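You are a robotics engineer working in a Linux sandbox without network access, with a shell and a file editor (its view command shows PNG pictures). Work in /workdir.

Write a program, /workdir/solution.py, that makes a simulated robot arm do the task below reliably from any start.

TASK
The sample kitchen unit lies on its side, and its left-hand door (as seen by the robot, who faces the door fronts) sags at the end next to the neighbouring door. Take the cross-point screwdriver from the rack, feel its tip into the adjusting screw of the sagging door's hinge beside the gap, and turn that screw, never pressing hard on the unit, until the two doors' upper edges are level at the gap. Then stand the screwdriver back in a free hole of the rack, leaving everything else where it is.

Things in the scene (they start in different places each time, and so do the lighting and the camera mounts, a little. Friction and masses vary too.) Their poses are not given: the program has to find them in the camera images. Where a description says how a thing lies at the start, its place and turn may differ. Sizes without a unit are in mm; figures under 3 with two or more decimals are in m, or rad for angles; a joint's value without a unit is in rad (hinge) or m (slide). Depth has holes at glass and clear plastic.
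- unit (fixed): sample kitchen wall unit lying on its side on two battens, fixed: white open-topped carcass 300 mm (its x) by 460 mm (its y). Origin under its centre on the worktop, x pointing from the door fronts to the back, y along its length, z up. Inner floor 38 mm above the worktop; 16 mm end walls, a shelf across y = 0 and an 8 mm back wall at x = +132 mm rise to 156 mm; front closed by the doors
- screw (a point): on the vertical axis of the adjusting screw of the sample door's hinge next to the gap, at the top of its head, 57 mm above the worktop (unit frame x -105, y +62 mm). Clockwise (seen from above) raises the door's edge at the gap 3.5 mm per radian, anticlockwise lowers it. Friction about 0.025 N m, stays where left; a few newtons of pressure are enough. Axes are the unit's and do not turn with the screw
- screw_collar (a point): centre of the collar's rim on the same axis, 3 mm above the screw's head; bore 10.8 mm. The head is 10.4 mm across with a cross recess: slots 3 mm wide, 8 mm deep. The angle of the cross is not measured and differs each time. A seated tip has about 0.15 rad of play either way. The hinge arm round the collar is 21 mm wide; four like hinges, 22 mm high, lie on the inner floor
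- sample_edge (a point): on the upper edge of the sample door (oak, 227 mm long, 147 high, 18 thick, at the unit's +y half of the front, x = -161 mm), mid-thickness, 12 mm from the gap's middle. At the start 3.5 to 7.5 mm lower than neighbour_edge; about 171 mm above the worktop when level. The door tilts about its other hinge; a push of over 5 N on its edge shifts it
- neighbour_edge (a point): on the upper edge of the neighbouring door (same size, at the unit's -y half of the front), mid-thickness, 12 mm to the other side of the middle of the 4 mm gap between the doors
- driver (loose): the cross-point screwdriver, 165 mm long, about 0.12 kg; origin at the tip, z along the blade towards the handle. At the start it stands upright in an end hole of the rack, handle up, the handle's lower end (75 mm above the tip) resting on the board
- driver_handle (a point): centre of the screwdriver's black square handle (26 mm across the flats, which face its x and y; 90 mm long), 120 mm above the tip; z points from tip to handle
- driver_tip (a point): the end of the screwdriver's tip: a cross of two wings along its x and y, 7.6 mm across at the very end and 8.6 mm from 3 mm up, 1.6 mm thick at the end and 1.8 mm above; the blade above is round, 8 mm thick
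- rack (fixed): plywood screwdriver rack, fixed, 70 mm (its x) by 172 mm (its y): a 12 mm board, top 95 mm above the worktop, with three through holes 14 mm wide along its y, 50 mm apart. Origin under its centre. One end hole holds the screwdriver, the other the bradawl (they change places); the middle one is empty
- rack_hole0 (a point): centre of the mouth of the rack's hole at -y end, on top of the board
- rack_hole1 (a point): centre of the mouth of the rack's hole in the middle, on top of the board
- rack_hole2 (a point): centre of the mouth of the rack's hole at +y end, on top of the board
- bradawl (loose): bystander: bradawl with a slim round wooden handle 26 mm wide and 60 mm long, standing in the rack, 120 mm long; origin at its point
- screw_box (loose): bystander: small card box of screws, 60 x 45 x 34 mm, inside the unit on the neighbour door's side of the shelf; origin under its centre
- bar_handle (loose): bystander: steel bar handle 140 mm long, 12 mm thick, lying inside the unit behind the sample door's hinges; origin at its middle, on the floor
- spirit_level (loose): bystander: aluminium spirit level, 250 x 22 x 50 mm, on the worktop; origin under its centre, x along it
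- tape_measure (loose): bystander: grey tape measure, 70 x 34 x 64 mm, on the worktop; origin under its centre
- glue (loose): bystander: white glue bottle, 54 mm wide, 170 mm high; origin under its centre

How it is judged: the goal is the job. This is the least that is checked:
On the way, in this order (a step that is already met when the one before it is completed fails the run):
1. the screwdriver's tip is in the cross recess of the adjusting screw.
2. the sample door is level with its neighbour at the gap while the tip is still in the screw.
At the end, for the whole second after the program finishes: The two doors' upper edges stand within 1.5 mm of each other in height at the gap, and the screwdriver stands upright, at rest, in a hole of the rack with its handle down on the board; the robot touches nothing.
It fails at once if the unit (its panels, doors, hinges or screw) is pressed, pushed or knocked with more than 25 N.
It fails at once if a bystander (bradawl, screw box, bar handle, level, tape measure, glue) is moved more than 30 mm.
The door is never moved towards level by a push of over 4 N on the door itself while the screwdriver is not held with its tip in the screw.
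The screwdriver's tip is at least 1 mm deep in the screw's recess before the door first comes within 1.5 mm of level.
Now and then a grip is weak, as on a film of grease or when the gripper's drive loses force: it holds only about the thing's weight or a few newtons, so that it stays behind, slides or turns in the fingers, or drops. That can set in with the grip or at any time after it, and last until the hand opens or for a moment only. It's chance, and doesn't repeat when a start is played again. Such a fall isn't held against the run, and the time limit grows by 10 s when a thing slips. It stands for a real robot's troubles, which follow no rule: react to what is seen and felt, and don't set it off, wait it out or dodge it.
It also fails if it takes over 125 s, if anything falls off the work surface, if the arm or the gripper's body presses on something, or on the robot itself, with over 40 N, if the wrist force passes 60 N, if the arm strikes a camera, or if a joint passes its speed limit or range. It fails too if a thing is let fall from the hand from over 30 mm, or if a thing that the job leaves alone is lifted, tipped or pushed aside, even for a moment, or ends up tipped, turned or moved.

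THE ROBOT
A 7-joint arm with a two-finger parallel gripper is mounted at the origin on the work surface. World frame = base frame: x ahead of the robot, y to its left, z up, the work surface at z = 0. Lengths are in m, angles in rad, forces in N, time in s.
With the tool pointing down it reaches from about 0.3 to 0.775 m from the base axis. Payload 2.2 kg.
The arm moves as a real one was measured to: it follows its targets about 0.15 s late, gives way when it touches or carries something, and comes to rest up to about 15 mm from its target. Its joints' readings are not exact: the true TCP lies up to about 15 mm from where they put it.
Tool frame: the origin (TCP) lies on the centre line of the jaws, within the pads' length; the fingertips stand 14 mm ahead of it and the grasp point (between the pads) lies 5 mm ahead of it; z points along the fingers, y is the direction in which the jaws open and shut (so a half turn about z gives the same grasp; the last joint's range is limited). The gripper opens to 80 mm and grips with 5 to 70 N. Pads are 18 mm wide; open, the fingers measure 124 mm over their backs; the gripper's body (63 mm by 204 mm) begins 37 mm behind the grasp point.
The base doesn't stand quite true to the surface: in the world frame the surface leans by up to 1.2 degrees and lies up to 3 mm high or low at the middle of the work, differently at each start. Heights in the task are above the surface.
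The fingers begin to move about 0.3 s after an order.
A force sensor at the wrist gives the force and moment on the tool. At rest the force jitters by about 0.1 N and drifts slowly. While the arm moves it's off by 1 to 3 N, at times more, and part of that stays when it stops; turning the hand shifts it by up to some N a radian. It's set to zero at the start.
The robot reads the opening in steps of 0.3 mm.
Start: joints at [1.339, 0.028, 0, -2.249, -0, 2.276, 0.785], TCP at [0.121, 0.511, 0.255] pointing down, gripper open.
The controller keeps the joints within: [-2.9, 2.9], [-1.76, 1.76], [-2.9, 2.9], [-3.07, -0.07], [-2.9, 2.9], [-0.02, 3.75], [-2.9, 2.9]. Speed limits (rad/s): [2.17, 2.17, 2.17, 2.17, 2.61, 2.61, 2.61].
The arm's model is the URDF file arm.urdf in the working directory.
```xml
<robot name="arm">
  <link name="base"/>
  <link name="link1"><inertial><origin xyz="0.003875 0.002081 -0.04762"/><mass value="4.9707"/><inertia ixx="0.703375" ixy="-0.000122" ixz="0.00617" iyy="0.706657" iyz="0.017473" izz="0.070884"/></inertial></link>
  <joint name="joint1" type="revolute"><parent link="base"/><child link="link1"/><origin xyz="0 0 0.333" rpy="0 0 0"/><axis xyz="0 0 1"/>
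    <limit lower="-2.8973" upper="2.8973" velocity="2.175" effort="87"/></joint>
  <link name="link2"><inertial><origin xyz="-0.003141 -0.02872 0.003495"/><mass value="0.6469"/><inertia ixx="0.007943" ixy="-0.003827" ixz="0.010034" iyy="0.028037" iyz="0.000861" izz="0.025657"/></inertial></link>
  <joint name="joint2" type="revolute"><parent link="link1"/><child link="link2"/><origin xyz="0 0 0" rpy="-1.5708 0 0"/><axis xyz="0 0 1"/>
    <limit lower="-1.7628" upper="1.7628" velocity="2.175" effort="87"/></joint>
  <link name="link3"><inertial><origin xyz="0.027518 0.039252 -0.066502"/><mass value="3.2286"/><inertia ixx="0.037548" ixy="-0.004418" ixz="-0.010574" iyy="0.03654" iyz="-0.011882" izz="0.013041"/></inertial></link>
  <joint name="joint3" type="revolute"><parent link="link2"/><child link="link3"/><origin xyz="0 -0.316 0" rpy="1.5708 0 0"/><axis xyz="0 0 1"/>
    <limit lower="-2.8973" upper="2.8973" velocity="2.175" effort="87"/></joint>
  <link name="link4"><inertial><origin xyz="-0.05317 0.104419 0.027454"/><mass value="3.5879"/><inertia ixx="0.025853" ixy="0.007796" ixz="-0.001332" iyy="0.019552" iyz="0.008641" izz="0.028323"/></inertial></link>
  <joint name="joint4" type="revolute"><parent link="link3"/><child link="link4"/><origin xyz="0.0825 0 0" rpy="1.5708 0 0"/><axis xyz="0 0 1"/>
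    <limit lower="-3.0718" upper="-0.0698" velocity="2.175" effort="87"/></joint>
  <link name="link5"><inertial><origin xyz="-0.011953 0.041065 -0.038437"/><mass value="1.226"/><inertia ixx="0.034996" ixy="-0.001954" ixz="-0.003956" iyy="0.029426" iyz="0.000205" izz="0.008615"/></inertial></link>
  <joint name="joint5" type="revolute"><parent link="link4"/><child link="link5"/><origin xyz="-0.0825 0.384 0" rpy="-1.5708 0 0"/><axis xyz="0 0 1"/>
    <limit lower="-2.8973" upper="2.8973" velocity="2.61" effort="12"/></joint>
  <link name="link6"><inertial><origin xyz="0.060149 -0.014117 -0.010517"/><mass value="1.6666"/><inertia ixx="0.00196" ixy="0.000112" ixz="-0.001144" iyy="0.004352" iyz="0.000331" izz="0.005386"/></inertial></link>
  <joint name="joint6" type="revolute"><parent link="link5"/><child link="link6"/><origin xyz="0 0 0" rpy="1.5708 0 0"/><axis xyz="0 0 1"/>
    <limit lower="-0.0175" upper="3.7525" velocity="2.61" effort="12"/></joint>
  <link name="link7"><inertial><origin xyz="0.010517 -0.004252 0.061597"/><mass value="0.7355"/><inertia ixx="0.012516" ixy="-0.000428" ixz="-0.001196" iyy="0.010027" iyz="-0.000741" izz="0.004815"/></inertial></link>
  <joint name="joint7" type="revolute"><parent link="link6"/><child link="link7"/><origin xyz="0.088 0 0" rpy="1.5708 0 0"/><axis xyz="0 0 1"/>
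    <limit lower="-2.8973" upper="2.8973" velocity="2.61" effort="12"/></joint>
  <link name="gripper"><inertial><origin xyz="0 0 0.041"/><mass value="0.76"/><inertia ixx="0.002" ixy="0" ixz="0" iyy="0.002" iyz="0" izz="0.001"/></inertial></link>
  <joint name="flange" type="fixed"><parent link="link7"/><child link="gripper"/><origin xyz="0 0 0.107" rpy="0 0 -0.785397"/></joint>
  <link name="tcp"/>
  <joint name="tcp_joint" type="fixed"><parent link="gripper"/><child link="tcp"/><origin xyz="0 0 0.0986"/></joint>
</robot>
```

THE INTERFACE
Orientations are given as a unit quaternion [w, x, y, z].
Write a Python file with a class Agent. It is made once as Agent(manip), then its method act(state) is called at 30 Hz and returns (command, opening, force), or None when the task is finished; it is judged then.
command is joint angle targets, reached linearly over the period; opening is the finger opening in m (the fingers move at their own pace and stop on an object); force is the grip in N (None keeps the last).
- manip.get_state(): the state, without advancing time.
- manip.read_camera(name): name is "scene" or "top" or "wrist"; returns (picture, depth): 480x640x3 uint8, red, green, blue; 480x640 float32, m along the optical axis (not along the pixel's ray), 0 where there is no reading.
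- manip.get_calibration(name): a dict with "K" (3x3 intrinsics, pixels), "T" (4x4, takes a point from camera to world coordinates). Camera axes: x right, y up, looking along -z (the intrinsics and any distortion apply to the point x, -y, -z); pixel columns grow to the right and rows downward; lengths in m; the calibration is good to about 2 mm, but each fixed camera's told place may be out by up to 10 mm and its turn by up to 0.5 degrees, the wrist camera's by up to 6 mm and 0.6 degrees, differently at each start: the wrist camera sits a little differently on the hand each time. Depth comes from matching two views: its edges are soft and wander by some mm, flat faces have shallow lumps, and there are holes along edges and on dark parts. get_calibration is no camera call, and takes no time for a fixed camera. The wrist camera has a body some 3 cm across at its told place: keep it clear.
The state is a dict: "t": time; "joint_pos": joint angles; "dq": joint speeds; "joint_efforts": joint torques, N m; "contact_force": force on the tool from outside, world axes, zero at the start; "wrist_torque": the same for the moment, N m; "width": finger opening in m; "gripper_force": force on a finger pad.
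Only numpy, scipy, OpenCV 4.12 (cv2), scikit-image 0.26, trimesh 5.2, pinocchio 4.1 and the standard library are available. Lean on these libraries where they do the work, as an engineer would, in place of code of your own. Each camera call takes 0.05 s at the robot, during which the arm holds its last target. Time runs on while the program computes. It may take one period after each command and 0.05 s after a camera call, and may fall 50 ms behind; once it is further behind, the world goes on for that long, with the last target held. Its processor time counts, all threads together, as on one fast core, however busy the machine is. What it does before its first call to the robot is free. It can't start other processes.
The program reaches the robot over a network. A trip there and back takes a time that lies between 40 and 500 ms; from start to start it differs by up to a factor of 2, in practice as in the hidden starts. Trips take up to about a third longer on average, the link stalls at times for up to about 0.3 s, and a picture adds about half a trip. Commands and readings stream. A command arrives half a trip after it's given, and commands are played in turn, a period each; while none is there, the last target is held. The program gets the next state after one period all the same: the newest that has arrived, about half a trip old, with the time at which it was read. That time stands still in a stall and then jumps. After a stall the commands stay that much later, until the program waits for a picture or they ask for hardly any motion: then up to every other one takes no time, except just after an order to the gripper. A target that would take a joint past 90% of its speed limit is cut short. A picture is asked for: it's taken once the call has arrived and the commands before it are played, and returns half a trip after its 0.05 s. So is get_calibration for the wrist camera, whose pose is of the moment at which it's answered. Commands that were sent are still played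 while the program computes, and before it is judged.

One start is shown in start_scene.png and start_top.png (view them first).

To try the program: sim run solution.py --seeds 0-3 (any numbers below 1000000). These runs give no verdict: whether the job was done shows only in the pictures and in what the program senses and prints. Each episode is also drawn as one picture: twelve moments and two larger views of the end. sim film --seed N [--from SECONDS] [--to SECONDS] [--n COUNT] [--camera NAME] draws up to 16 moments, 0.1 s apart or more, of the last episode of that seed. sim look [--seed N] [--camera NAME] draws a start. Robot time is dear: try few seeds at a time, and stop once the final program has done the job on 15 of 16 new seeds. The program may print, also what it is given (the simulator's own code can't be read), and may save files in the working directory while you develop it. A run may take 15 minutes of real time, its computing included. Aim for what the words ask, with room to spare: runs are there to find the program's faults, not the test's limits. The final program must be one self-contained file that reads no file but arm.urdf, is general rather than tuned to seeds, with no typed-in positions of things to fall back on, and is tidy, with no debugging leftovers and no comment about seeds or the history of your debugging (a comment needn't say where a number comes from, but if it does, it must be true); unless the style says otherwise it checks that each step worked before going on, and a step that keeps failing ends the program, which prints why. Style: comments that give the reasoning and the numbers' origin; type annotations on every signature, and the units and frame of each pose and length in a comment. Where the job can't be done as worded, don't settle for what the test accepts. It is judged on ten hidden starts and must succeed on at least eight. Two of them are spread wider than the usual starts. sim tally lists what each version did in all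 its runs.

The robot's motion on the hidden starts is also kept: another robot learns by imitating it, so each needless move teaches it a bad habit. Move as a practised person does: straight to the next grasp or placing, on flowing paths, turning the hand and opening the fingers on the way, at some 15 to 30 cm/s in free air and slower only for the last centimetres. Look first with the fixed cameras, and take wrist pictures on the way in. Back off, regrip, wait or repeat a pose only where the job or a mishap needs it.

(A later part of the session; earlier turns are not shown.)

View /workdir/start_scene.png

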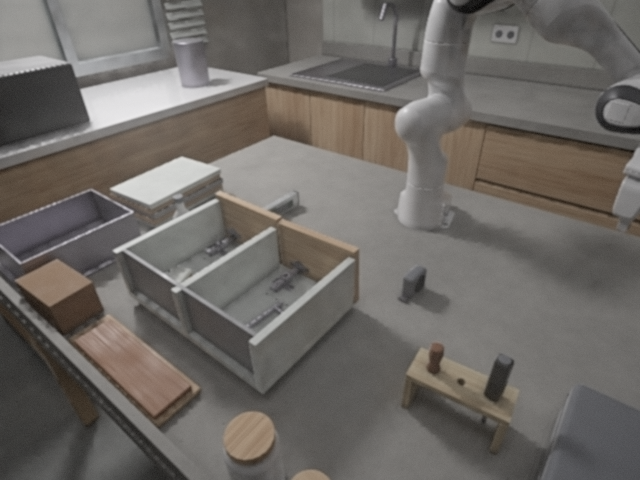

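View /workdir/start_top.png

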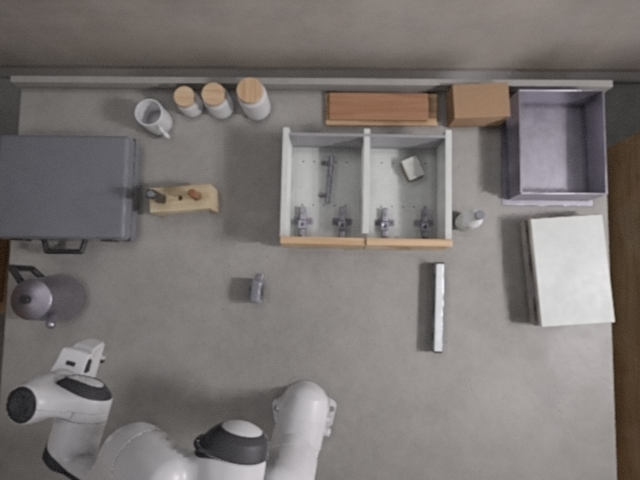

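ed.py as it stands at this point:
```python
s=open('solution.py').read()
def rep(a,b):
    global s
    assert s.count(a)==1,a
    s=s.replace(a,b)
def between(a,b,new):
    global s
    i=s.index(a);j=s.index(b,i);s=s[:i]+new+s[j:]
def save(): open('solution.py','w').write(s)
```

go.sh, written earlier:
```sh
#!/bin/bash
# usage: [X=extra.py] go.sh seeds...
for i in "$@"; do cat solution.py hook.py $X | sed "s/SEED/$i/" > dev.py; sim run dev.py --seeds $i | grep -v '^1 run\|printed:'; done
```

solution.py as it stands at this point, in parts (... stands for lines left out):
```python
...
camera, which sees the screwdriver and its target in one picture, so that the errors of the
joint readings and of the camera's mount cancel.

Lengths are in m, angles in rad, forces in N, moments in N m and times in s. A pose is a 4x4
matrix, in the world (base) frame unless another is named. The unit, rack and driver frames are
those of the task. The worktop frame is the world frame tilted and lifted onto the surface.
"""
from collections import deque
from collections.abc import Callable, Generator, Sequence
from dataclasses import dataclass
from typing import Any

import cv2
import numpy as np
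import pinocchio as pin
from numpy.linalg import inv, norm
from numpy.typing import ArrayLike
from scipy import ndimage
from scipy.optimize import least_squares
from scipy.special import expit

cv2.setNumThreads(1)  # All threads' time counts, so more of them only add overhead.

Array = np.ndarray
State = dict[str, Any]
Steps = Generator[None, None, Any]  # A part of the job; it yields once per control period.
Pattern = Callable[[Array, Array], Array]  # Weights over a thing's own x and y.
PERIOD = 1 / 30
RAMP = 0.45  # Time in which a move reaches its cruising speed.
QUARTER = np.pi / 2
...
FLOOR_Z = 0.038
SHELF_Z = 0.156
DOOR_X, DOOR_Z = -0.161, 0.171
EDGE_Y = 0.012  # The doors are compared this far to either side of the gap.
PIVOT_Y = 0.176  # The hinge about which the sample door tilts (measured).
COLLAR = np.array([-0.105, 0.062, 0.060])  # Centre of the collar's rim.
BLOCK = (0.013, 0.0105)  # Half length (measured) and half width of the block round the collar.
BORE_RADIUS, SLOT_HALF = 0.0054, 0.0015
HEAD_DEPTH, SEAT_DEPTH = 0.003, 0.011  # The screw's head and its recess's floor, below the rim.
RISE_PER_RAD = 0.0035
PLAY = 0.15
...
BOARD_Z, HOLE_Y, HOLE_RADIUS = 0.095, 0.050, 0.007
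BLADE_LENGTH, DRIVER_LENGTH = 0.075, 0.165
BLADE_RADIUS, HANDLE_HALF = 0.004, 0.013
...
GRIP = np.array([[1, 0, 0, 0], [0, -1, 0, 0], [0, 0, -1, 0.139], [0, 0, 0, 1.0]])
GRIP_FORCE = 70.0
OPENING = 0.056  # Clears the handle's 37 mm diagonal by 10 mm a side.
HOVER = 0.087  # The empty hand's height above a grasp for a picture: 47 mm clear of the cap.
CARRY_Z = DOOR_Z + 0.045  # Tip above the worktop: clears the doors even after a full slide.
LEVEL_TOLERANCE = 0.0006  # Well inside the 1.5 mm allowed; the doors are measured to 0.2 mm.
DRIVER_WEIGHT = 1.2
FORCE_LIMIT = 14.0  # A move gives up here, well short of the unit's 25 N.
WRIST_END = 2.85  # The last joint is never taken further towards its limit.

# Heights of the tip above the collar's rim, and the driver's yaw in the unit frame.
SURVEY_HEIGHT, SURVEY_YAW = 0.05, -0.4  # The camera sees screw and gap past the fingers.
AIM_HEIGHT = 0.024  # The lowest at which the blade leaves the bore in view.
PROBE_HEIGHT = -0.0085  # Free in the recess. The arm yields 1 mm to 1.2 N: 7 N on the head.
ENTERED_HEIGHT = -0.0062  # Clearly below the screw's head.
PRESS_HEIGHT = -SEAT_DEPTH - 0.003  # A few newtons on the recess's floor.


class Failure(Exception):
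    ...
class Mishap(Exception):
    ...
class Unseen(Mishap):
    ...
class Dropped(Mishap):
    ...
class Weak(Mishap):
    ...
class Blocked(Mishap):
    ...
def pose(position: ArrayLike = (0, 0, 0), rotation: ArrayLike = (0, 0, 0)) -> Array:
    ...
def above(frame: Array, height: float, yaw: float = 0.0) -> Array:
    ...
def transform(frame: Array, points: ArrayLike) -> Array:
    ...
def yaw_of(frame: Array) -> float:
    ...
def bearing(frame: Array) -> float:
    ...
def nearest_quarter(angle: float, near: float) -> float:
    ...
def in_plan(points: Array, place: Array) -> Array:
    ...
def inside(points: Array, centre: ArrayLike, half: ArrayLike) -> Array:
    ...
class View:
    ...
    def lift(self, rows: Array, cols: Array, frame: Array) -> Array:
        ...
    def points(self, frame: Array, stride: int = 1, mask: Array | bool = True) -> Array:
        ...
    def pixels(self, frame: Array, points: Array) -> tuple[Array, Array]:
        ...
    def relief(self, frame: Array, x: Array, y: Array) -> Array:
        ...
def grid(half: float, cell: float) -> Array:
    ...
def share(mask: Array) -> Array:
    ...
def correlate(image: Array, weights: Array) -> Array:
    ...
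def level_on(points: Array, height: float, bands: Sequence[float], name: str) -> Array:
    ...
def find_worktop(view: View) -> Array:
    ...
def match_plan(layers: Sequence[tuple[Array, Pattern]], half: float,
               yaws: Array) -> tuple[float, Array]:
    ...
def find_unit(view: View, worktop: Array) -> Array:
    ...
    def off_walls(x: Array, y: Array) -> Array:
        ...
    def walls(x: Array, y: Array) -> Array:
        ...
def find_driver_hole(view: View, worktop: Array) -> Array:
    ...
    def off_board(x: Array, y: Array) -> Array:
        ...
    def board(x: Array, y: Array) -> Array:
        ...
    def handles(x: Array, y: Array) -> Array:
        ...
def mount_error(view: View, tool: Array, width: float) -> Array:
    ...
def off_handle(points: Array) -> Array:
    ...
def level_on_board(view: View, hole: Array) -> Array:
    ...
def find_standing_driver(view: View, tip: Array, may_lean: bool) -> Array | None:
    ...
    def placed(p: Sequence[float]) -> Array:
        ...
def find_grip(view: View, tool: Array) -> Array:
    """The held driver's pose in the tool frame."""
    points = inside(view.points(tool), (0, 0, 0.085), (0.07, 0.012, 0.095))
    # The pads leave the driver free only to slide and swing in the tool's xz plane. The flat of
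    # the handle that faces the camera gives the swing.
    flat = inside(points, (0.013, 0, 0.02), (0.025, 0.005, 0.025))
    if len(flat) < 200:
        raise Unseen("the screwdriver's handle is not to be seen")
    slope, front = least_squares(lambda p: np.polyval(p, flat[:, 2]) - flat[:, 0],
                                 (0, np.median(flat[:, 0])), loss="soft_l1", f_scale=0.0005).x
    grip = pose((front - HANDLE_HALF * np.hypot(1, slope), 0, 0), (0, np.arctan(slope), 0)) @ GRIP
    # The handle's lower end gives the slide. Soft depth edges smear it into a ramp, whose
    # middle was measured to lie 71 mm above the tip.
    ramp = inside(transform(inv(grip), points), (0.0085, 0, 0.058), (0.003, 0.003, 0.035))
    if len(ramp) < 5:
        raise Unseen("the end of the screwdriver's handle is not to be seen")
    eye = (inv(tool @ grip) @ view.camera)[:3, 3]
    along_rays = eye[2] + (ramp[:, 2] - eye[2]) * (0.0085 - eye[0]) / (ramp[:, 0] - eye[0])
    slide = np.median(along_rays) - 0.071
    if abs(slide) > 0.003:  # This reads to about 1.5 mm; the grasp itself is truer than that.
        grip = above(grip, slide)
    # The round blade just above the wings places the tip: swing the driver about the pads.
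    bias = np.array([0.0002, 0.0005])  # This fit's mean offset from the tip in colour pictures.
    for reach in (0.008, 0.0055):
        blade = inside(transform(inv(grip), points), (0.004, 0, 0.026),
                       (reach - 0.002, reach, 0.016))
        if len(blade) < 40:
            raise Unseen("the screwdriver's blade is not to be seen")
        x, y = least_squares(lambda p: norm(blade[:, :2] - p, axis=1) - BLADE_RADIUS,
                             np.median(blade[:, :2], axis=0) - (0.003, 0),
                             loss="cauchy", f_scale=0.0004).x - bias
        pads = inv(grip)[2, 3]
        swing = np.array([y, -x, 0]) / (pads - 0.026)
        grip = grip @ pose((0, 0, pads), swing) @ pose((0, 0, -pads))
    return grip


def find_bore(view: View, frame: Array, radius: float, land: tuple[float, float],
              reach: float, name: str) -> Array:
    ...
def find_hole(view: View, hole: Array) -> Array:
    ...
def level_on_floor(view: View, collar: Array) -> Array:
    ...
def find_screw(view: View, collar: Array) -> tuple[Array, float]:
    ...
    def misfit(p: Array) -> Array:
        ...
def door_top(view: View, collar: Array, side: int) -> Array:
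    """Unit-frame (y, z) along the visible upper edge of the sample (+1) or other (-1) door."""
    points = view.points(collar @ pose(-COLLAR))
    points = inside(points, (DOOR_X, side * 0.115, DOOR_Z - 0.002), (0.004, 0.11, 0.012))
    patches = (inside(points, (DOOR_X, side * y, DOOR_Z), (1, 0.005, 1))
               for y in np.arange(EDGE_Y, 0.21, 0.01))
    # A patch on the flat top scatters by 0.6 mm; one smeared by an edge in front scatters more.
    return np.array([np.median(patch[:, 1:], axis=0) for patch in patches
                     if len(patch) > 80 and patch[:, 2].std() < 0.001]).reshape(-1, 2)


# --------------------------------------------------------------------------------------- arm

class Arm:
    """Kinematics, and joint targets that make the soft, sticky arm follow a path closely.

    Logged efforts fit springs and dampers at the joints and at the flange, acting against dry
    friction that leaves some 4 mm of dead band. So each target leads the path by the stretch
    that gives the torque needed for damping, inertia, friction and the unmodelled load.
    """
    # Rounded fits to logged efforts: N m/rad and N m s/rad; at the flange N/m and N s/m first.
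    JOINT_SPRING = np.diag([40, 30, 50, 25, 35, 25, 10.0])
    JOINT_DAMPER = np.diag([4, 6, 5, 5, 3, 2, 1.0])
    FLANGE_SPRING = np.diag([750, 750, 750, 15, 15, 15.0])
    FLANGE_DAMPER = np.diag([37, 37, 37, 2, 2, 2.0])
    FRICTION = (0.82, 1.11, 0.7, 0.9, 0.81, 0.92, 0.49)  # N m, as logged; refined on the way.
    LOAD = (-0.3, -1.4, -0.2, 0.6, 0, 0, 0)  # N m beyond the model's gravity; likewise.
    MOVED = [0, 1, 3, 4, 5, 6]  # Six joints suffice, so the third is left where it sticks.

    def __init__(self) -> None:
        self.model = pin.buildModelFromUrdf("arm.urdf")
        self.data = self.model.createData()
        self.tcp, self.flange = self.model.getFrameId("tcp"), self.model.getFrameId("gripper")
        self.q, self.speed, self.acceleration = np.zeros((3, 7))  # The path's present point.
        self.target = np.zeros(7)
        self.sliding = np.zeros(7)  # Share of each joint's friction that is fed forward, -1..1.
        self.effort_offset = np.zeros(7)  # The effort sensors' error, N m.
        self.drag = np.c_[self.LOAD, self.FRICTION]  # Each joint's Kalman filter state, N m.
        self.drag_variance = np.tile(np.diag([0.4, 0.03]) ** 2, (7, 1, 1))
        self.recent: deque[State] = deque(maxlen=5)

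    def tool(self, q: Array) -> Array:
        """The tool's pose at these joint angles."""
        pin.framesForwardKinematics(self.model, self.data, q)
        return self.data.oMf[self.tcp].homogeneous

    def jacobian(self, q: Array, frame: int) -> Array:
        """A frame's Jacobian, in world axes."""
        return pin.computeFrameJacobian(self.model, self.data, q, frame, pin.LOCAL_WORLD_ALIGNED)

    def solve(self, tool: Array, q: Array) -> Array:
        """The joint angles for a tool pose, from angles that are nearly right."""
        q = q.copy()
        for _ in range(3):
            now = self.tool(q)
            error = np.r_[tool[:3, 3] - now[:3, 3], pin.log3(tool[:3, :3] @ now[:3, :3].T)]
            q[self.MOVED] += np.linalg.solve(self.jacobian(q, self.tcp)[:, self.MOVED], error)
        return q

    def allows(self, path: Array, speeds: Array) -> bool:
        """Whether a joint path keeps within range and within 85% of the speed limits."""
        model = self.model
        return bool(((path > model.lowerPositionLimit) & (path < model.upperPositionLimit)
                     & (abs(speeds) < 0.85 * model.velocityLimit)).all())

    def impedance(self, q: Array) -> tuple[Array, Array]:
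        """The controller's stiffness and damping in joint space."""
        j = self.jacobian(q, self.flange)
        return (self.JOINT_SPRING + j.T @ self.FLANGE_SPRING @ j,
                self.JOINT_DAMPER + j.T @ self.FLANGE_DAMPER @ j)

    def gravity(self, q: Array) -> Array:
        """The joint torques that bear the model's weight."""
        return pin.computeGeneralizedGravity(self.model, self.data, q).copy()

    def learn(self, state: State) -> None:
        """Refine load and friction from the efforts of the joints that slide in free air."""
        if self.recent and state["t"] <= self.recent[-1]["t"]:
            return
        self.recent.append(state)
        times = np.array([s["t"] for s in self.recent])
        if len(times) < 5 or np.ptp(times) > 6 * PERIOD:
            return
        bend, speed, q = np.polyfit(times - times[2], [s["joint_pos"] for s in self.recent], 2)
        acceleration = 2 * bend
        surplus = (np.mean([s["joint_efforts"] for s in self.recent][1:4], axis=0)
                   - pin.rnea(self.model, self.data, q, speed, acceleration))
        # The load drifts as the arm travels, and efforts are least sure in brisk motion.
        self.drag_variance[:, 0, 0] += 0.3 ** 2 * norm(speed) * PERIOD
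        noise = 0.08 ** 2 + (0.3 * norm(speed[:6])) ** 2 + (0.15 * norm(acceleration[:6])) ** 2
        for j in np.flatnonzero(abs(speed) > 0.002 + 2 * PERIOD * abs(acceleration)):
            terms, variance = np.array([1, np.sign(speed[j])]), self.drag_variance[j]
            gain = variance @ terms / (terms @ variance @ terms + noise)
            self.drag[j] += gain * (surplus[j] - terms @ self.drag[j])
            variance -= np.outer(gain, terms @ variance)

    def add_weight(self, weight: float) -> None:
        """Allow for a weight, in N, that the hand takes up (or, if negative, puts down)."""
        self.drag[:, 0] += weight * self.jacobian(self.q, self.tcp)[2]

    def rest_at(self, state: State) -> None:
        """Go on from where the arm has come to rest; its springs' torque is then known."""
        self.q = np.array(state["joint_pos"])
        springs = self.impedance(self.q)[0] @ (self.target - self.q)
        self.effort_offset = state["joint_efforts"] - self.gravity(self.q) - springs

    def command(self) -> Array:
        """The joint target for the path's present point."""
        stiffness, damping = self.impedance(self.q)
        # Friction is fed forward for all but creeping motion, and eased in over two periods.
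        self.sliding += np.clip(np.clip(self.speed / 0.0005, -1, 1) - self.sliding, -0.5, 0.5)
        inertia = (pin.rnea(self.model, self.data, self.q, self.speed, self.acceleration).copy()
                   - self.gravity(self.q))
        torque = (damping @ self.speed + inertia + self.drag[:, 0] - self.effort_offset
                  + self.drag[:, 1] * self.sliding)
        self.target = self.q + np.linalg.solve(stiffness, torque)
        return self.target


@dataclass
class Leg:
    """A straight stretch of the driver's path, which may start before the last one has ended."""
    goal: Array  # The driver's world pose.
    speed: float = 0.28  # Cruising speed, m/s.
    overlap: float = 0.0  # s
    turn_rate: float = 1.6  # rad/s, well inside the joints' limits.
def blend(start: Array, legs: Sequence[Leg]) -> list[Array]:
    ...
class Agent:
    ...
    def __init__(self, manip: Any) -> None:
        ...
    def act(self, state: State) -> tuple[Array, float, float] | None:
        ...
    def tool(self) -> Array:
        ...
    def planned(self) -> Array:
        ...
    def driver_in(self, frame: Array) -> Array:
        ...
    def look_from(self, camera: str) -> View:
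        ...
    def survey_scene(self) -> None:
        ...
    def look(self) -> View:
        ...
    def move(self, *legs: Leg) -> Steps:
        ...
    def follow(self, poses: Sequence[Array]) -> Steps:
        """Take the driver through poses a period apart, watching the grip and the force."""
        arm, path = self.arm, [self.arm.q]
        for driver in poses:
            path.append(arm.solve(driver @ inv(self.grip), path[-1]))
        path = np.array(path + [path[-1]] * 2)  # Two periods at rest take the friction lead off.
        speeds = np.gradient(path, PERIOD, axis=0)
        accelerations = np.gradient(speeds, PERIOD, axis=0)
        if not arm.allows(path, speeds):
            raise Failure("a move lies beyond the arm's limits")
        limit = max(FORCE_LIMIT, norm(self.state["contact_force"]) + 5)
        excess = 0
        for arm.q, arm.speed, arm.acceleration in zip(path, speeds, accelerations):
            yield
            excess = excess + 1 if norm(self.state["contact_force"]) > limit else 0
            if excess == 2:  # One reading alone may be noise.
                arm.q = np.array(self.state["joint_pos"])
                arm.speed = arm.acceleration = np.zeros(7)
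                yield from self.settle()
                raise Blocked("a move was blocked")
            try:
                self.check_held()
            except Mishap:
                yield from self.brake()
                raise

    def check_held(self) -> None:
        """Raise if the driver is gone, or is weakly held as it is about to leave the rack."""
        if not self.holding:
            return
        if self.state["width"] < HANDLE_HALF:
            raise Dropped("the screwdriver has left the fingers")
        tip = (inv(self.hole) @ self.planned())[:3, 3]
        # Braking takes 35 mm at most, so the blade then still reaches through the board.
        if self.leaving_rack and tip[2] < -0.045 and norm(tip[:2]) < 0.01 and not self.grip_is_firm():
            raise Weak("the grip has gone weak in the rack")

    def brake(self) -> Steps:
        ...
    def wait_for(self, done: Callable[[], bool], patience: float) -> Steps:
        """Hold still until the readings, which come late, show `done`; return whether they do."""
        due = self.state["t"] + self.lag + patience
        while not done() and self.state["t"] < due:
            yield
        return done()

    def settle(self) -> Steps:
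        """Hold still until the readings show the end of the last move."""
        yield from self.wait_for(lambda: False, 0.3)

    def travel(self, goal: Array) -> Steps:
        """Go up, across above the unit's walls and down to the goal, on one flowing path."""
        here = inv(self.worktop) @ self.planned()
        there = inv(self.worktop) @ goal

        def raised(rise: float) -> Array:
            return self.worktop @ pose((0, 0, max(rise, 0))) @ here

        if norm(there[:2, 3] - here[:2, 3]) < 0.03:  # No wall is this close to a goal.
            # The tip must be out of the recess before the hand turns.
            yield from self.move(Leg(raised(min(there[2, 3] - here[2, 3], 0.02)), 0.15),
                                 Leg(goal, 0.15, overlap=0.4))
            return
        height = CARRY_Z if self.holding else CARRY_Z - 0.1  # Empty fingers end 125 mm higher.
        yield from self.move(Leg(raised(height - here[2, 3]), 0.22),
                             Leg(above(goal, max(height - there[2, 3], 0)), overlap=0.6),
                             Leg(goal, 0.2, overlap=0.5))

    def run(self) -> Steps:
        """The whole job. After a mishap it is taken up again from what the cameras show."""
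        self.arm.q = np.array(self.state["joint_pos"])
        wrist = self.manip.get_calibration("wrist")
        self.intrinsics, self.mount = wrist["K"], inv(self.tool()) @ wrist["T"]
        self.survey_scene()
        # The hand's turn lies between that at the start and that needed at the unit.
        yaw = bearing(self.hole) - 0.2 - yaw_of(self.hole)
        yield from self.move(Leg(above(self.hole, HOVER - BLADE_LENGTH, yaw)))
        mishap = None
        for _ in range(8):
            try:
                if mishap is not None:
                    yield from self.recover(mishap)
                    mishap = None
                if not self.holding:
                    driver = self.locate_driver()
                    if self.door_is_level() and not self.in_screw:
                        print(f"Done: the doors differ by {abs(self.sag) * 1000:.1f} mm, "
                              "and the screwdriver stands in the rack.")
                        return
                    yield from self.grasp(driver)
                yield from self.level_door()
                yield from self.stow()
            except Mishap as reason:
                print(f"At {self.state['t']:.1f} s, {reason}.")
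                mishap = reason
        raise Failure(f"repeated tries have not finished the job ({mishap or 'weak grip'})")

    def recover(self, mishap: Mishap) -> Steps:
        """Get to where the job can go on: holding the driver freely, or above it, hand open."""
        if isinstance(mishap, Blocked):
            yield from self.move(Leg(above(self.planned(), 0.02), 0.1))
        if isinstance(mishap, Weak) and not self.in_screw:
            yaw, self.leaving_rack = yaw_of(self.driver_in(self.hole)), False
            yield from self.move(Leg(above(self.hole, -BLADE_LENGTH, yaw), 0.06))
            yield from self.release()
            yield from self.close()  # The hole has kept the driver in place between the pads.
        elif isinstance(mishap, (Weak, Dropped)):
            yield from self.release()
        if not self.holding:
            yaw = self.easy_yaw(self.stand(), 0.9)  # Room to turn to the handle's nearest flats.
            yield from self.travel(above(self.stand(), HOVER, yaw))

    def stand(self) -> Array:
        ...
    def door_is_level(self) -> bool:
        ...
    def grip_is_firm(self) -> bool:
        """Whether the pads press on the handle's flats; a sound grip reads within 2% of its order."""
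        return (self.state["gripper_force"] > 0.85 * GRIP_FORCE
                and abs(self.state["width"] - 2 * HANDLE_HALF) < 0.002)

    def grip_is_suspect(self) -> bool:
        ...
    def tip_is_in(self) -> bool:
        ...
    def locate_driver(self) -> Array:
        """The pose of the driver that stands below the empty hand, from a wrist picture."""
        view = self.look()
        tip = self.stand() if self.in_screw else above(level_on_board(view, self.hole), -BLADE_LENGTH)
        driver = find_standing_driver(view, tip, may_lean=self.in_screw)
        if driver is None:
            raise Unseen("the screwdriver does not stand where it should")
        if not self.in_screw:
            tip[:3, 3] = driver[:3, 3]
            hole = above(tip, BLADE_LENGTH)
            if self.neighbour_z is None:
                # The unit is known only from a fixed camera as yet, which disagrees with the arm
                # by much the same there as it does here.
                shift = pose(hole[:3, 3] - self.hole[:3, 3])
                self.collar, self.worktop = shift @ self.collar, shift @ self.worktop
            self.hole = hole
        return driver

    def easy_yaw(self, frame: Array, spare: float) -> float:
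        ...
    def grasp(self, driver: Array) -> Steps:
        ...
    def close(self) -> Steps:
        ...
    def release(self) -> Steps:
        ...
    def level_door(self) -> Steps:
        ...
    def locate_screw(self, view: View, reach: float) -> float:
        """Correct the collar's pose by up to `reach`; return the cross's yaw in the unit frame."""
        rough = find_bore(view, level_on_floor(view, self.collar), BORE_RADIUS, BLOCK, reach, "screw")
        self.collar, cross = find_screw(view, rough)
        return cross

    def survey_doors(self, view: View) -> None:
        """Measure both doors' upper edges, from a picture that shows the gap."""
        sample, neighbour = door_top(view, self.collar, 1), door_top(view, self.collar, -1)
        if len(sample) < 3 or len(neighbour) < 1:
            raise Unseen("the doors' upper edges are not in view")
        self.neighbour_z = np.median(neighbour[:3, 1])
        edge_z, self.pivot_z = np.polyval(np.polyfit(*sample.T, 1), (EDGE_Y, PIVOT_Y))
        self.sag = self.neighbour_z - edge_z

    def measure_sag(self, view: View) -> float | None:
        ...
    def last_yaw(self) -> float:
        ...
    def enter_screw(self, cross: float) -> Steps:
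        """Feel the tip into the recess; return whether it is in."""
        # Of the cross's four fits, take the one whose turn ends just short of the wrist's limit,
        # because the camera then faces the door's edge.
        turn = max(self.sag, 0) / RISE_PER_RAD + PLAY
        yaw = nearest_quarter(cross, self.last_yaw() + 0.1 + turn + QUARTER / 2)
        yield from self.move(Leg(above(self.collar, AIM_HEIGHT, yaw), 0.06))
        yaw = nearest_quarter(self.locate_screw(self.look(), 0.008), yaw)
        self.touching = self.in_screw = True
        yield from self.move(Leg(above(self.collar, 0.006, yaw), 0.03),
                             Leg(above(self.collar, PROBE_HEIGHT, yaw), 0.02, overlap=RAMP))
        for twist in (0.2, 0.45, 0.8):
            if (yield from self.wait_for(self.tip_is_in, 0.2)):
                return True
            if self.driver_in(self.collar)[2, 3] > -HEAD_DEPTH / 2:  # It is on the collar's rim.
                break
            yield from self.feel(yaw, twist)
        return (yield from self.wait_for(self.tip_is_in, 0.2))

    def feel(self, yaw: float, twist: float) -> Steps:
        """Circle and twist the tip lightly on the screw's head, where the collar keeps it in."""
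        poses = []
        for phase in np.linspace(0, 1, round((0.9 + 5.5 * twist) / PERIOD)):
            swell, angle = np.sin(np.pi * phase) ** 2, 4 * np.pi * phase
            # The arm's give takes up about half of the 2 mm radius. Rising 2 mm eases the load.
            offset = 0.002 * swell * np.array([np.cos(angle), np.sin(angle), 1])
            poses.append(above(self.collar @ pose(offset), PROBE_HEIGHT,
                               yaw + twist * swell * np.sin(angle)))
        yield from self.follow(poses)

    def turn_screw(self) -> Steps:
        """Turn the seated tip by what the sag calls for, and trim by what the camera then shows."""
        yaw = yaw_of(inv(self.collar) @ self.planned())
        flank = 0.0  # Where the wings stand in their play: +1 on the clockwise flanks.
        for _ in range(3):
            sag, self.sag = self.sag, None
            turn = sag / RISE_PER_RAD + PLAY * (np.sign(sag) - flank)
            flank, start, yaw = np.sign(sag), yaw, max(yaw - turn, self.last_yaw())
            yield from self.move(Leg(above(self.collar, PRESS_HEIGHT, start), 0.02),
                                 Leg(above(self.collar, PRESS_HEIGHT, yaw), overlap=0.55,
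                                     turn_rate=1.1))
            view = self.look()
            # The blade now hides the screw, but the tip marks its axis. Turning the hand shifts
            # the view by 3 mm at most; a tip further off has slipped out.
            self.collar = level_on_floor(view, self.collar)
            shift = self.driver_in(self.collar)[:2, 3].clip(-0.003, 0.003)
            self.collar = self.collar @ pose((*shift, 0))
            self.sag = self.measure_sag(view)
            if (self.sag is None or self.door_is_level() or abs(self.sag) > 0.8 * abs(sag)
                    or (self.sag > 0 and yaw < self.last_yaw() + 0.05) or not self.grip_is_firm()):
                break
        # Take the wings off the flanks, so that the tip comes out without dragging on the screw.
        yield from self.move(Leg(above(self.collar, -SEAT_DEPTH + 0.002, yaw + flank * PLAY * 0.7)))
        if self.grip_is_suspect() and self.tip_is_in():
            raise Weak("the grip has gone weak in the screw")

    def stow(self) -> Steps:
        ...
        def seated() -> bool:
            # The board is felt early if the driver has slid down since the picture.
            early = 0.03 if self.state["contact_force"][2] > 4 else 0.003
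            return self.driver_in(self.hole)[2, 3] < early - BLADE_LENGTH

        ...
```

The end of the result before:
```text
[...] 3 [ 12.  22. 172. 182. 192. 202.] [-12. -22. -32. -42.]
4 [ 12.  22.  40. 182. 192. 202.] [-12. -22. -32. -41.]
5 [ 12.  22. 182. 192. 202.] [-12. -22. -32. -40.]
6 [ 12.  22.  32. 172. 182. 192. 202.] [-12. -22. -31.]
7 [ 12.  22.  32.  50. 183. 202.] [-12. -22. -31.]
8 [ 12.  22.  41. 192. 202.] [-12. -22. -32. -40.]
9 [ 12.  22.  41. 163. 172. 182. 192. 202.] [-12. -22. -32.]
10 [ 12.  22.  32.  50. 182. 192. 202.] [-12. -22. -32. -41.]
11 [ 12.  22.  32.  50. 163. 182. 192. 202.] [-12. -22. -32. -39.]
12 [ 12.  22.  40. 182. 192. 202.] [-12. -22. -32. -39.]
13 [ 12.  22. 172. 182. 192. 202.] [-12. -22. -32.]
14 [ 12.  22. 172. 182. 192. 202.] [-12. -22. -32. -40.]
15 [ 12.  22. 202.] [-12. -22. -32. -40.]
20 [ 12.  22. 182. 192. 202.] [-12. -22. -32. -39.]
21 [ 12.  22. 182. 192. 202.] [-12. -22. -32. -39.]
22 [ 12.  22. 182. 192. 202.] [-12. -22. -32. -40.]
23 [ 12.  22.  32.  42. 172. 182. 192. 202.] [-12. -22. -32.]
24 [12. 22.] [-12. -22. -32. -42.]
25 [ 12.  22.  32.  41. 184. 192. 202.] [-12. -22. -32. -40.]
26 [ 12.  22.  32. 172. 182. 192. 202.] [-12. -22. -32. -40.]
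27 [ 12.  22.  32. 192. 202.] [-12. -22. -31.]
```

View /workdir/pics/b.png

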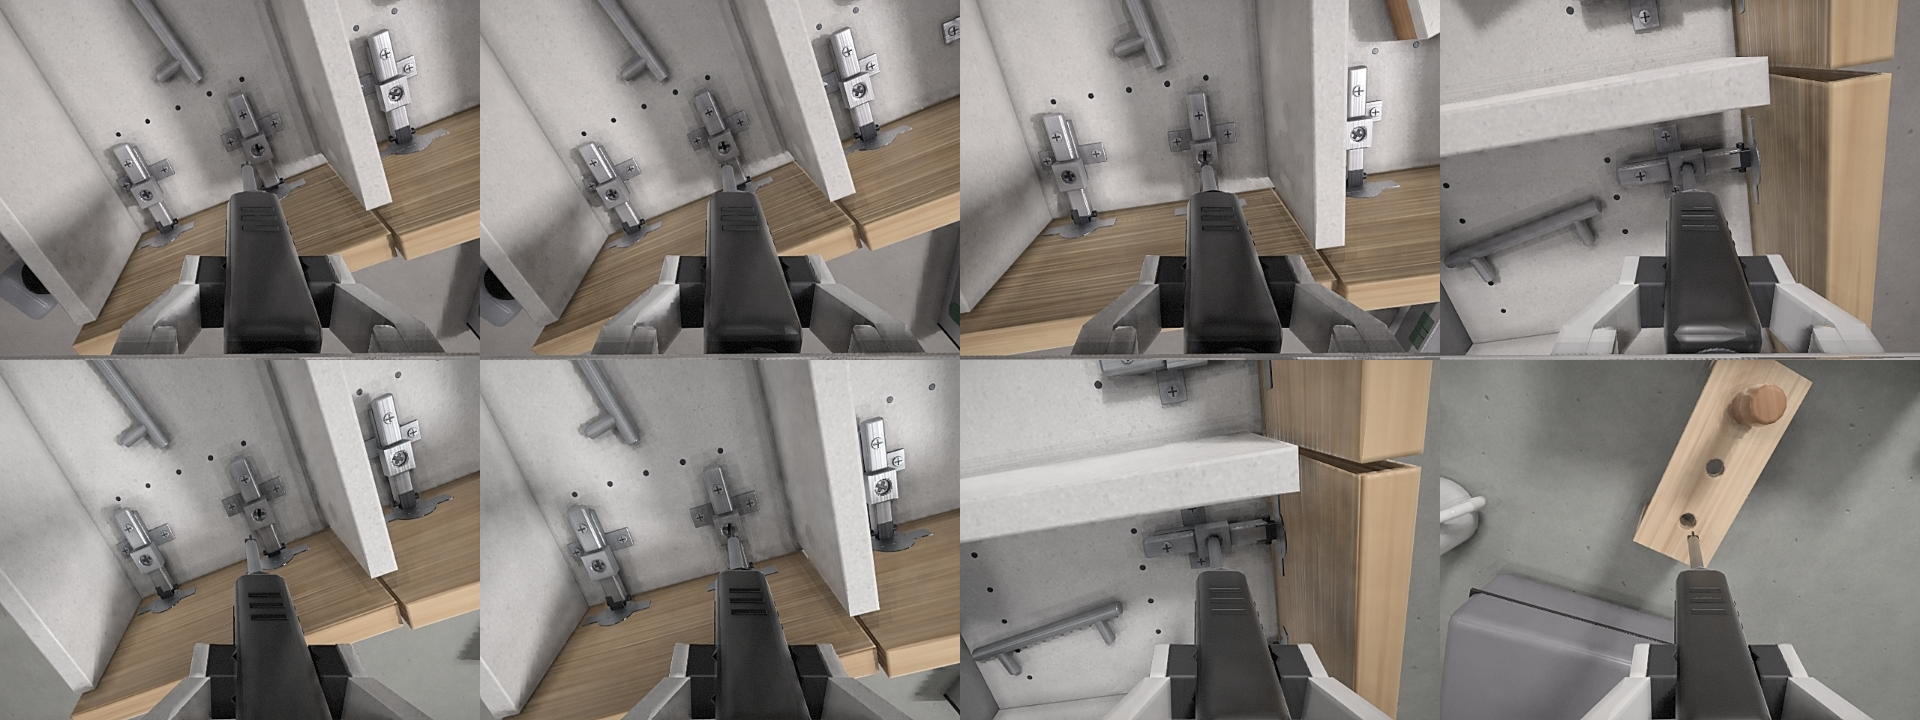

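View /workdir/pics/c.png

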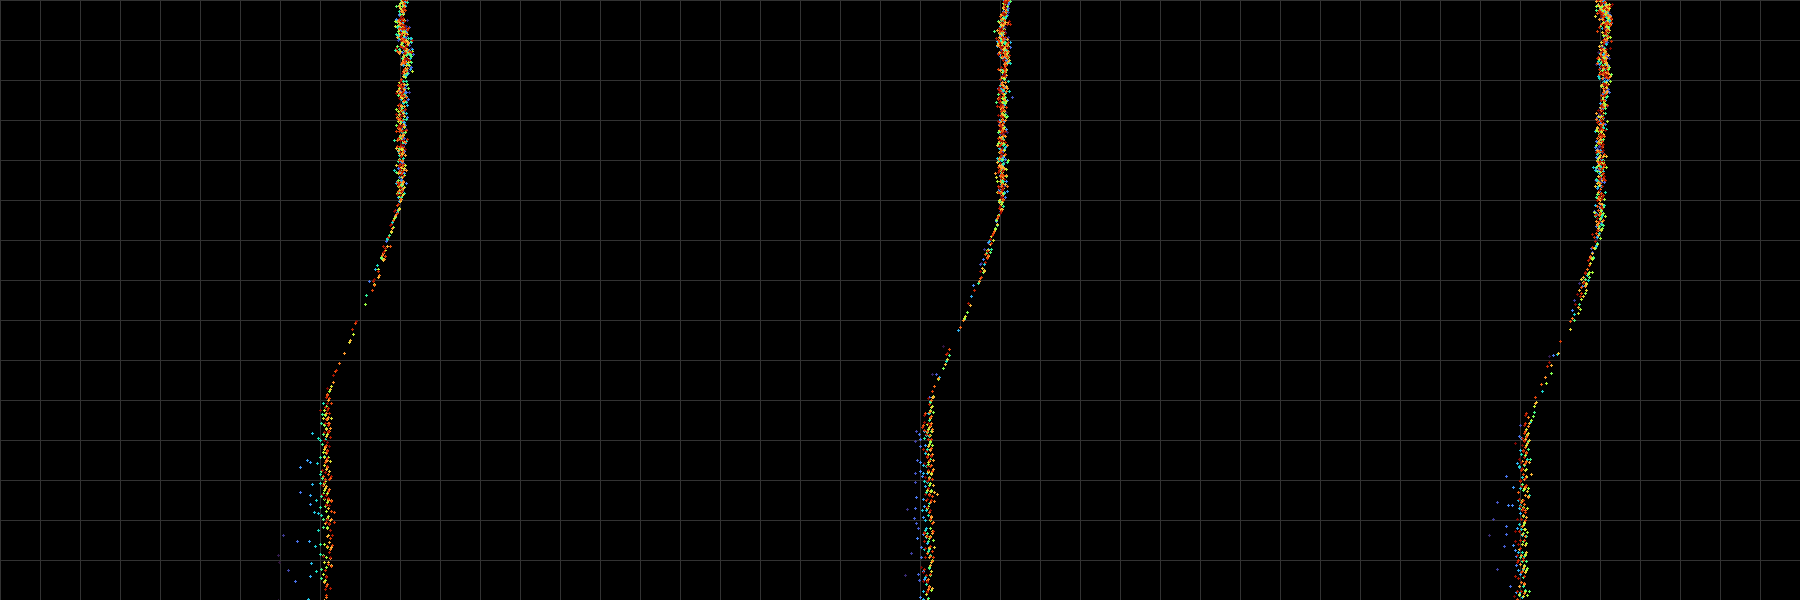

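```bash
cd /workdir; python3 - <<'E'
from ed import *
rep("lie 71 mm","lie 70.6 mm");rep("- 0.071\n","- 0.0706\n")
rep("if abs(slide) > 0.003:  # This reads to about 1.5 mm; the grasp itself is truer than that.","if abs(slide) > 0.0018:  # Less is within this reading's error; the grasp itself is truer.")
rep("> 4 else 0.003","> 4 else 0.006")
rep("0.05, -0.4  #","0.05, -0.45  #")
rep('''        if len(sample) < 3 or len(neighbour) < 1:''','''        if not (sample[:, 0] < PIVOT_Y / 2).any() or len(neighbour) == 0:''')
rep('''        edge_z, self.pivot_z = np.polyval(np.polyfit(*sample.T, 1), (EDGE_Y, PIVOT_Y))
''','''        # The fingers may hide the door's far end. At its pivot it stands within a millimetre of
        # its neighbour, which serves as one more, lightly weighted, point of the line.
        y, z = np.vstack([sample, (PIVOT_Y, self.neighbour_z)]).T
        line = np.polyfit(y, z, 1, w=[1] * len(sample) + [0.2])
        edge_z, self.pivot_z = np.polyval(line, (EDGE_Y, PIVOT_Y))
''')
between("    def allows(","    def impedance(",'''    @staticmethod
    def within_reach(tool: Array) -> Array:
        """The downward tool pose, drawn smoothly towards the base if the elbow would lock."""
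        # From the URDF: the wrist's centre is 206 mm above the TCP and 88 mm nearer the base, and
        # at most 719 mm from the shoulder, which is 333 mm high.
        radius, rise = norm(tool[:2, 3]), tool[2, 3] + 0.206 - 0.333
        beyond = radius - 0.088 - np.sqrt(0.708 ** 2 - rise ** 2)
        return pose((*(-0.003 * np.logaddexp(0, beyond / 0.003) * tool[:2, 3] / radius), 0)) @ tool

    def plan(self, tools: Sequence[Array]) -> Array:
        """Joint angles a period apart through the tool poses, at 70% of the speed limits at most."""
        path = [self.q]
        for tool in tools:
            path.append(self.solve(self.within_reach(tool), path[-1]))
        path, model = np.array(path), self.model
        stretch = (abs(np.diff(path, axis=0)) / (0.7 * model.velocityLimit * PERIOD)).max()
        in_range = (path > model.lowerPositionLimit) & (path < model.upperPositionLimit)
        if stretch > 4 or not in_range.all():  # So great a speed means a singular pose.
            raise Failure("a move lies beyond the arm's limits")
        steps = np.linspace(0, len(tools), int(np.ceil(len(tools) * max(stretch, 1))) + 1)
        path = CubicSpline(np.arange(len(path)), path)(steps)
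        return np.vstack([path, path[-1], path[-1]])  # Two periods at rest take the lead off.

''')
rep("from scipy.optimize","from scipy.interpolate import CubicSpline\nfrom scipy.optimize")
between("        arm, path = self.arm, [self.arm.q]","        limit = max(",'''        arm = self.arm
        path = arm.plan([driver @ inv(self.grip) for driver in poses])
        speeds = np.gradient(path, PERIOD, axis=0)
        accelerations = np.gradient(speeds, PERIOD, axis=0)
        # A move that starts in contact must be free to leave it.
''')
rep("turn_rate: float = 1.6","turn_rate: float = 1.4")
rep('''                yield from self.settle()
''','''                yield from self.wait_for(lambda: norm(self.state["contact_force"]) < limit / 2, 0.3)
''')
between("    def settle(","    def travel(","")
rep('''        if self.leaving_rack and tip[2] < -0.045 and norm(tip[:2]) < 0.01 and not self.grip_is_firm():
''','''        in_hole = tip[2] < -0.045 and norm(tip[:2]) < 0.01
        if self.leaving_rack and in_hole and not self.grip_is_firm():
''')
rep("blade then still reaches through the board","blade then still reaches into the board")
rep('''"""Whether the pads press on the handle's flats; a sound grip reads within 2% of its order."""''','''"""Whether the pads press fully on the handle's flats; a sound grip reads 69 to 70 N."""''')
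rep('''        tip = self.stand() if self.in_screw else above(level_on_board(view, self.hole), -BLADE_LENGTH)
''','''        tip = (self.stand() if self.in_screw
               else above(level_on_board(view, self.hole), -BLADE_LENGTH))
''')
rep('''        rough = find_bore(view, level_on_floor(view, self.collar), BORE_RADIUS, BLOCK, reach, "screw")
''','''        levelled = level_on_floor(view, self.collar)
        rough = find_bore(view, levelled, BORE_RADIUS, BLOCK, reach, "screw")
''')
rep('''        mishap = None
        for _ in range(8):''','''        mishap, counts = None, Counter()
        for _ in range(10):''')
rep('''                mishap = reason
        raise Failure(f"repeated tries have not finished the job ({mishap or 'weak grip'})")''','''                mishap = reason
                counts[str(reason)] += 1
                if counts[str(reason)] == 3:
                    raise Failure(f"for the third time, {reason}") from reason
        raise Failure("repeated tries have not finished the job")''')
rep("import deque","import Counter, deque")
rep('''        if isinstance(mishap, Weak) and not self.in_screw:''','''        if isinstance(mishap, Dropped):  # If it still stands, then in the nearer of its places.
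            self.in_screw = bool(norm(self.driver_in(self.collar)[:2, 3])
                                 < norm(self.driver_in(self.hole)[:2, 3]))
        if isinstance(mishap, Weak) and not self.in_screw:''')
rep('''"the screwdriver does not stand where it should"''','''"the screwdriver is not standing in its place and may have fallen"''')
rep('''            # The arm's give takes up about half of the 2 mm radius. Rising 2 mm eases the load.''','''            # A 2 mm radius spans the tip's 1.6 mm of room in the collar, and the arm gives way to
            # the rest. Rising by as much eases the load.''')
rep('''            if (self.sag is None or self.door_is_level()''','''            # No trim if the edge is hidden or level, the turn did not take, the wrist is at its
            # end or the grip has failed.
            if (self.sag is None or self.door_is_level()''')
rep('''        for twist in (0.2, 0.45, 0.8):''','''        for twist in (0.2, 0.45, 0.8):  # The last covers every angle that the cross can have.''')
rep('''"""Joint angles a period apart through the tool poses, at 70% of the speed limits at most."""''','''"""Joint angles a period apart through the tool poses, within 70% of the speed limits."""''')
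rep('''            # the view by 3 mm at most; a tip further off has slipped out.''','''            # the view by up to about 3 mm, so no more than that is believed.''')
save()
E
awk 'length>100{print FILENAME": "FNR}' solution.py; wc -l solution.py
cat > v.py <<'E'
from solution import *
np.set_printoptions(precision=2,suppress=True,linewidth=190)
def run(g):
    v=0;n=0;P=[]
    for _ in g: v=max(v,(abs(a.arm.speed)/a.arm.model.velocityLimit).max());n+=1;a.state['joint_pos']=a.arm.q;P.append((inv(a.collar@pose(-COLLAR))@a.planned())[:3,3])
    P=np.array(P);x,y,z=P.T
    over=((abs(x+.161)<.02)&(abs(y)<.24))|((abs(y-.222)<.02)&(abs(x)<.17))|((abs(y)<.02)&(abs(x)<.16))
    return '%.1fs v%.2f clr %s|'%(n/30,v,'%.0f'%((z[over].min()-.171)*1000) if over.any() else '-')
for h,c,uy in [((.5,.33),(.5,0),0),((.61,.34),(.58,0),.25),((.62,.42),(.62,-.15),.4),((.64,.43),(.44,.08),-.35),((.32,.22),(.62,-.02),-.4),((.32,.45),(.6,.05),.45),((.3,.25),(.58,.0),.4)]:
    a=Agent(None);a.arm.q=np.array([1.339,.028,0,-2.249,0,2.276,.785]);a.state=dict(joint_pos=a.arm.q,contact_force=np.zeros(3),width=.026,gripper_force=70)
    a.hole=pose((*h,.095));a.collar=pose((*c,.06),(0,0,uy));y=bearing(a.hole)-.2
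    o=[run(a.move(Leg(above(a.hole,.012,y)))),run(a.move(Leg(above(a.hole,-.075,y-.7),.1)))];e=norm((inv(a.hole)@a.planned())[:2,3]);a.holding=True
    o+=[run(a.travel(above(a.collar,.05,SURVEY_YAW)))];run(a.move(Leg(above(a.collar,-.01,a.last_yaw()+.1))))
    o+=[run(a.travel(above(a.hole,.04,a.easy_yaw(a.hole,.3))))];print('%.3f'%norm(h),*o,'%.1f %.1f'%(e*1000,1000*norm((inv(a.hole)@a.planned())[:2,3])))
E
python3 v.py; ./go.sh 0 24 | grep -v 'drawn'
```

```text
1029 solution.py
0.599 2.1s v0.25 clr -| 1.4s v0.31 clr -| 3.0s v0.25 clr 45| 2.7s v0.25 clr 45| 0.0 0.0
0.698 2.4s v0.38 clr -| 1.4s v0.31 clr -| 3.0s v0.29 clr 45| 2.7s v0.33 clr 45| 0.0 0.0
0.749 2.4s v0.51 clr -| 1.4s v0.31 clr -| 3.8s v0.40 clr 45| 3.6s v0.47 clr 45| 0.0 0.0
0.771 2.4s v0.62 clr -| 1.4s v0.31 clr -| 3.5s v0.70 clr 45| 3.8s v0.70 clr 45| 0.0 0.1
0.388 1.8s v0.32 clr -| 1.4s v0.31 clr -| 3.2s v0.37 clr 44| 2.9s v0.34 clr 39| 0.0 0.0
0.552 1.3s v0.24 clr -| 1.4s v0.31 clr -| 3.5s v0.25 clr 45| 3.3s v0.25 clr 45| 0.0 0.0
0.391 1.7s v0.31 clr -| 1.4s v0.31 clr -| 3.1s v0.31 clr 45| 2.9s v0.30 clr 45| 0.0 0.0
seed 0: ran (30.05 s, 1.04 s of it while the program computed)
  peaks (forces smoothed over 0.04 s; joint_speed as a share of its limit): {'wrist_N': 4.87, 'joint_speed': 0.55}
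      look t=10.2 lag 0.54 tip [ -0.98  -1.94 138.98] w 25.5 f 70
      screw moved [ 3.83 -6.92 -0.12] cross 1.29 tip [-1.5   9.62 49.24]
      survey sag 5.07
      look t=12.8 lag 0.54 tip [ -0.95  -1.76 138.99] w 25.5 f 70
      screw moved [-2.5  -0.65  0.07] cross 1.27 tip [ 2.4   0.71 23.92]
      look t=17.7 lag 0.54 tip [ -0.99  -1.78 138.99] w 25.5 f 70
      sag None direct None yaw -0.33 z -11.5
      look t=20.3 lag 0.54 tip [ -0.99  -1.43 138.99] w 25.5 f 70
      screw moved [ 1.09 -0.54  0.21] cross 1.44 tip [-2.51 -0.68 50.68]
      survey sag 0.02
      look t=23.4 lag 0.55 tip [ -1.17  -1.73 138.99] w 25.5 f 70
    Done: the doors differ by 0.0 mm, and the screwdriver stands in the rack.
seed 24: ran (27.36 s, 0.93 s of it while the program computed)
  peaks (forces smoothed over 0.04 s; joint_speed as a share of its limit): {'wrist_N': 4.83, 'joint_speed': 0.57}
      look t=10.2 lag 0.41 tip [ -1.45  -1.09 138.99] w 25.5 f 70
      screw moved [-5.42 -7.75 -0.86] cross 1.46 tip [ 7.38  8.22 50.03]
      survey sag 5.23
      look t=11.9 lag 0.41 tip [ -1.34  -1.52 138.99] w 25.5 f 70
      screw moved [-0.35  1.64  0.05] cross 1.47 tip [ 0.9  -0.99 24.02]
      look t=16.6 lag 0.41 tip [ -1.07  -1.12 138.99] w 25.5 f 70
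      sag 0.24 direct 0.19 yaw -1.75 z -11.2
      look t=21.3 lag 0.41 tip [ -1.08  -1.27 138.99] w 25.5 f 70
    Done: the doors differ by 0.2 mm, and the screwdriver stands in the rack.
```

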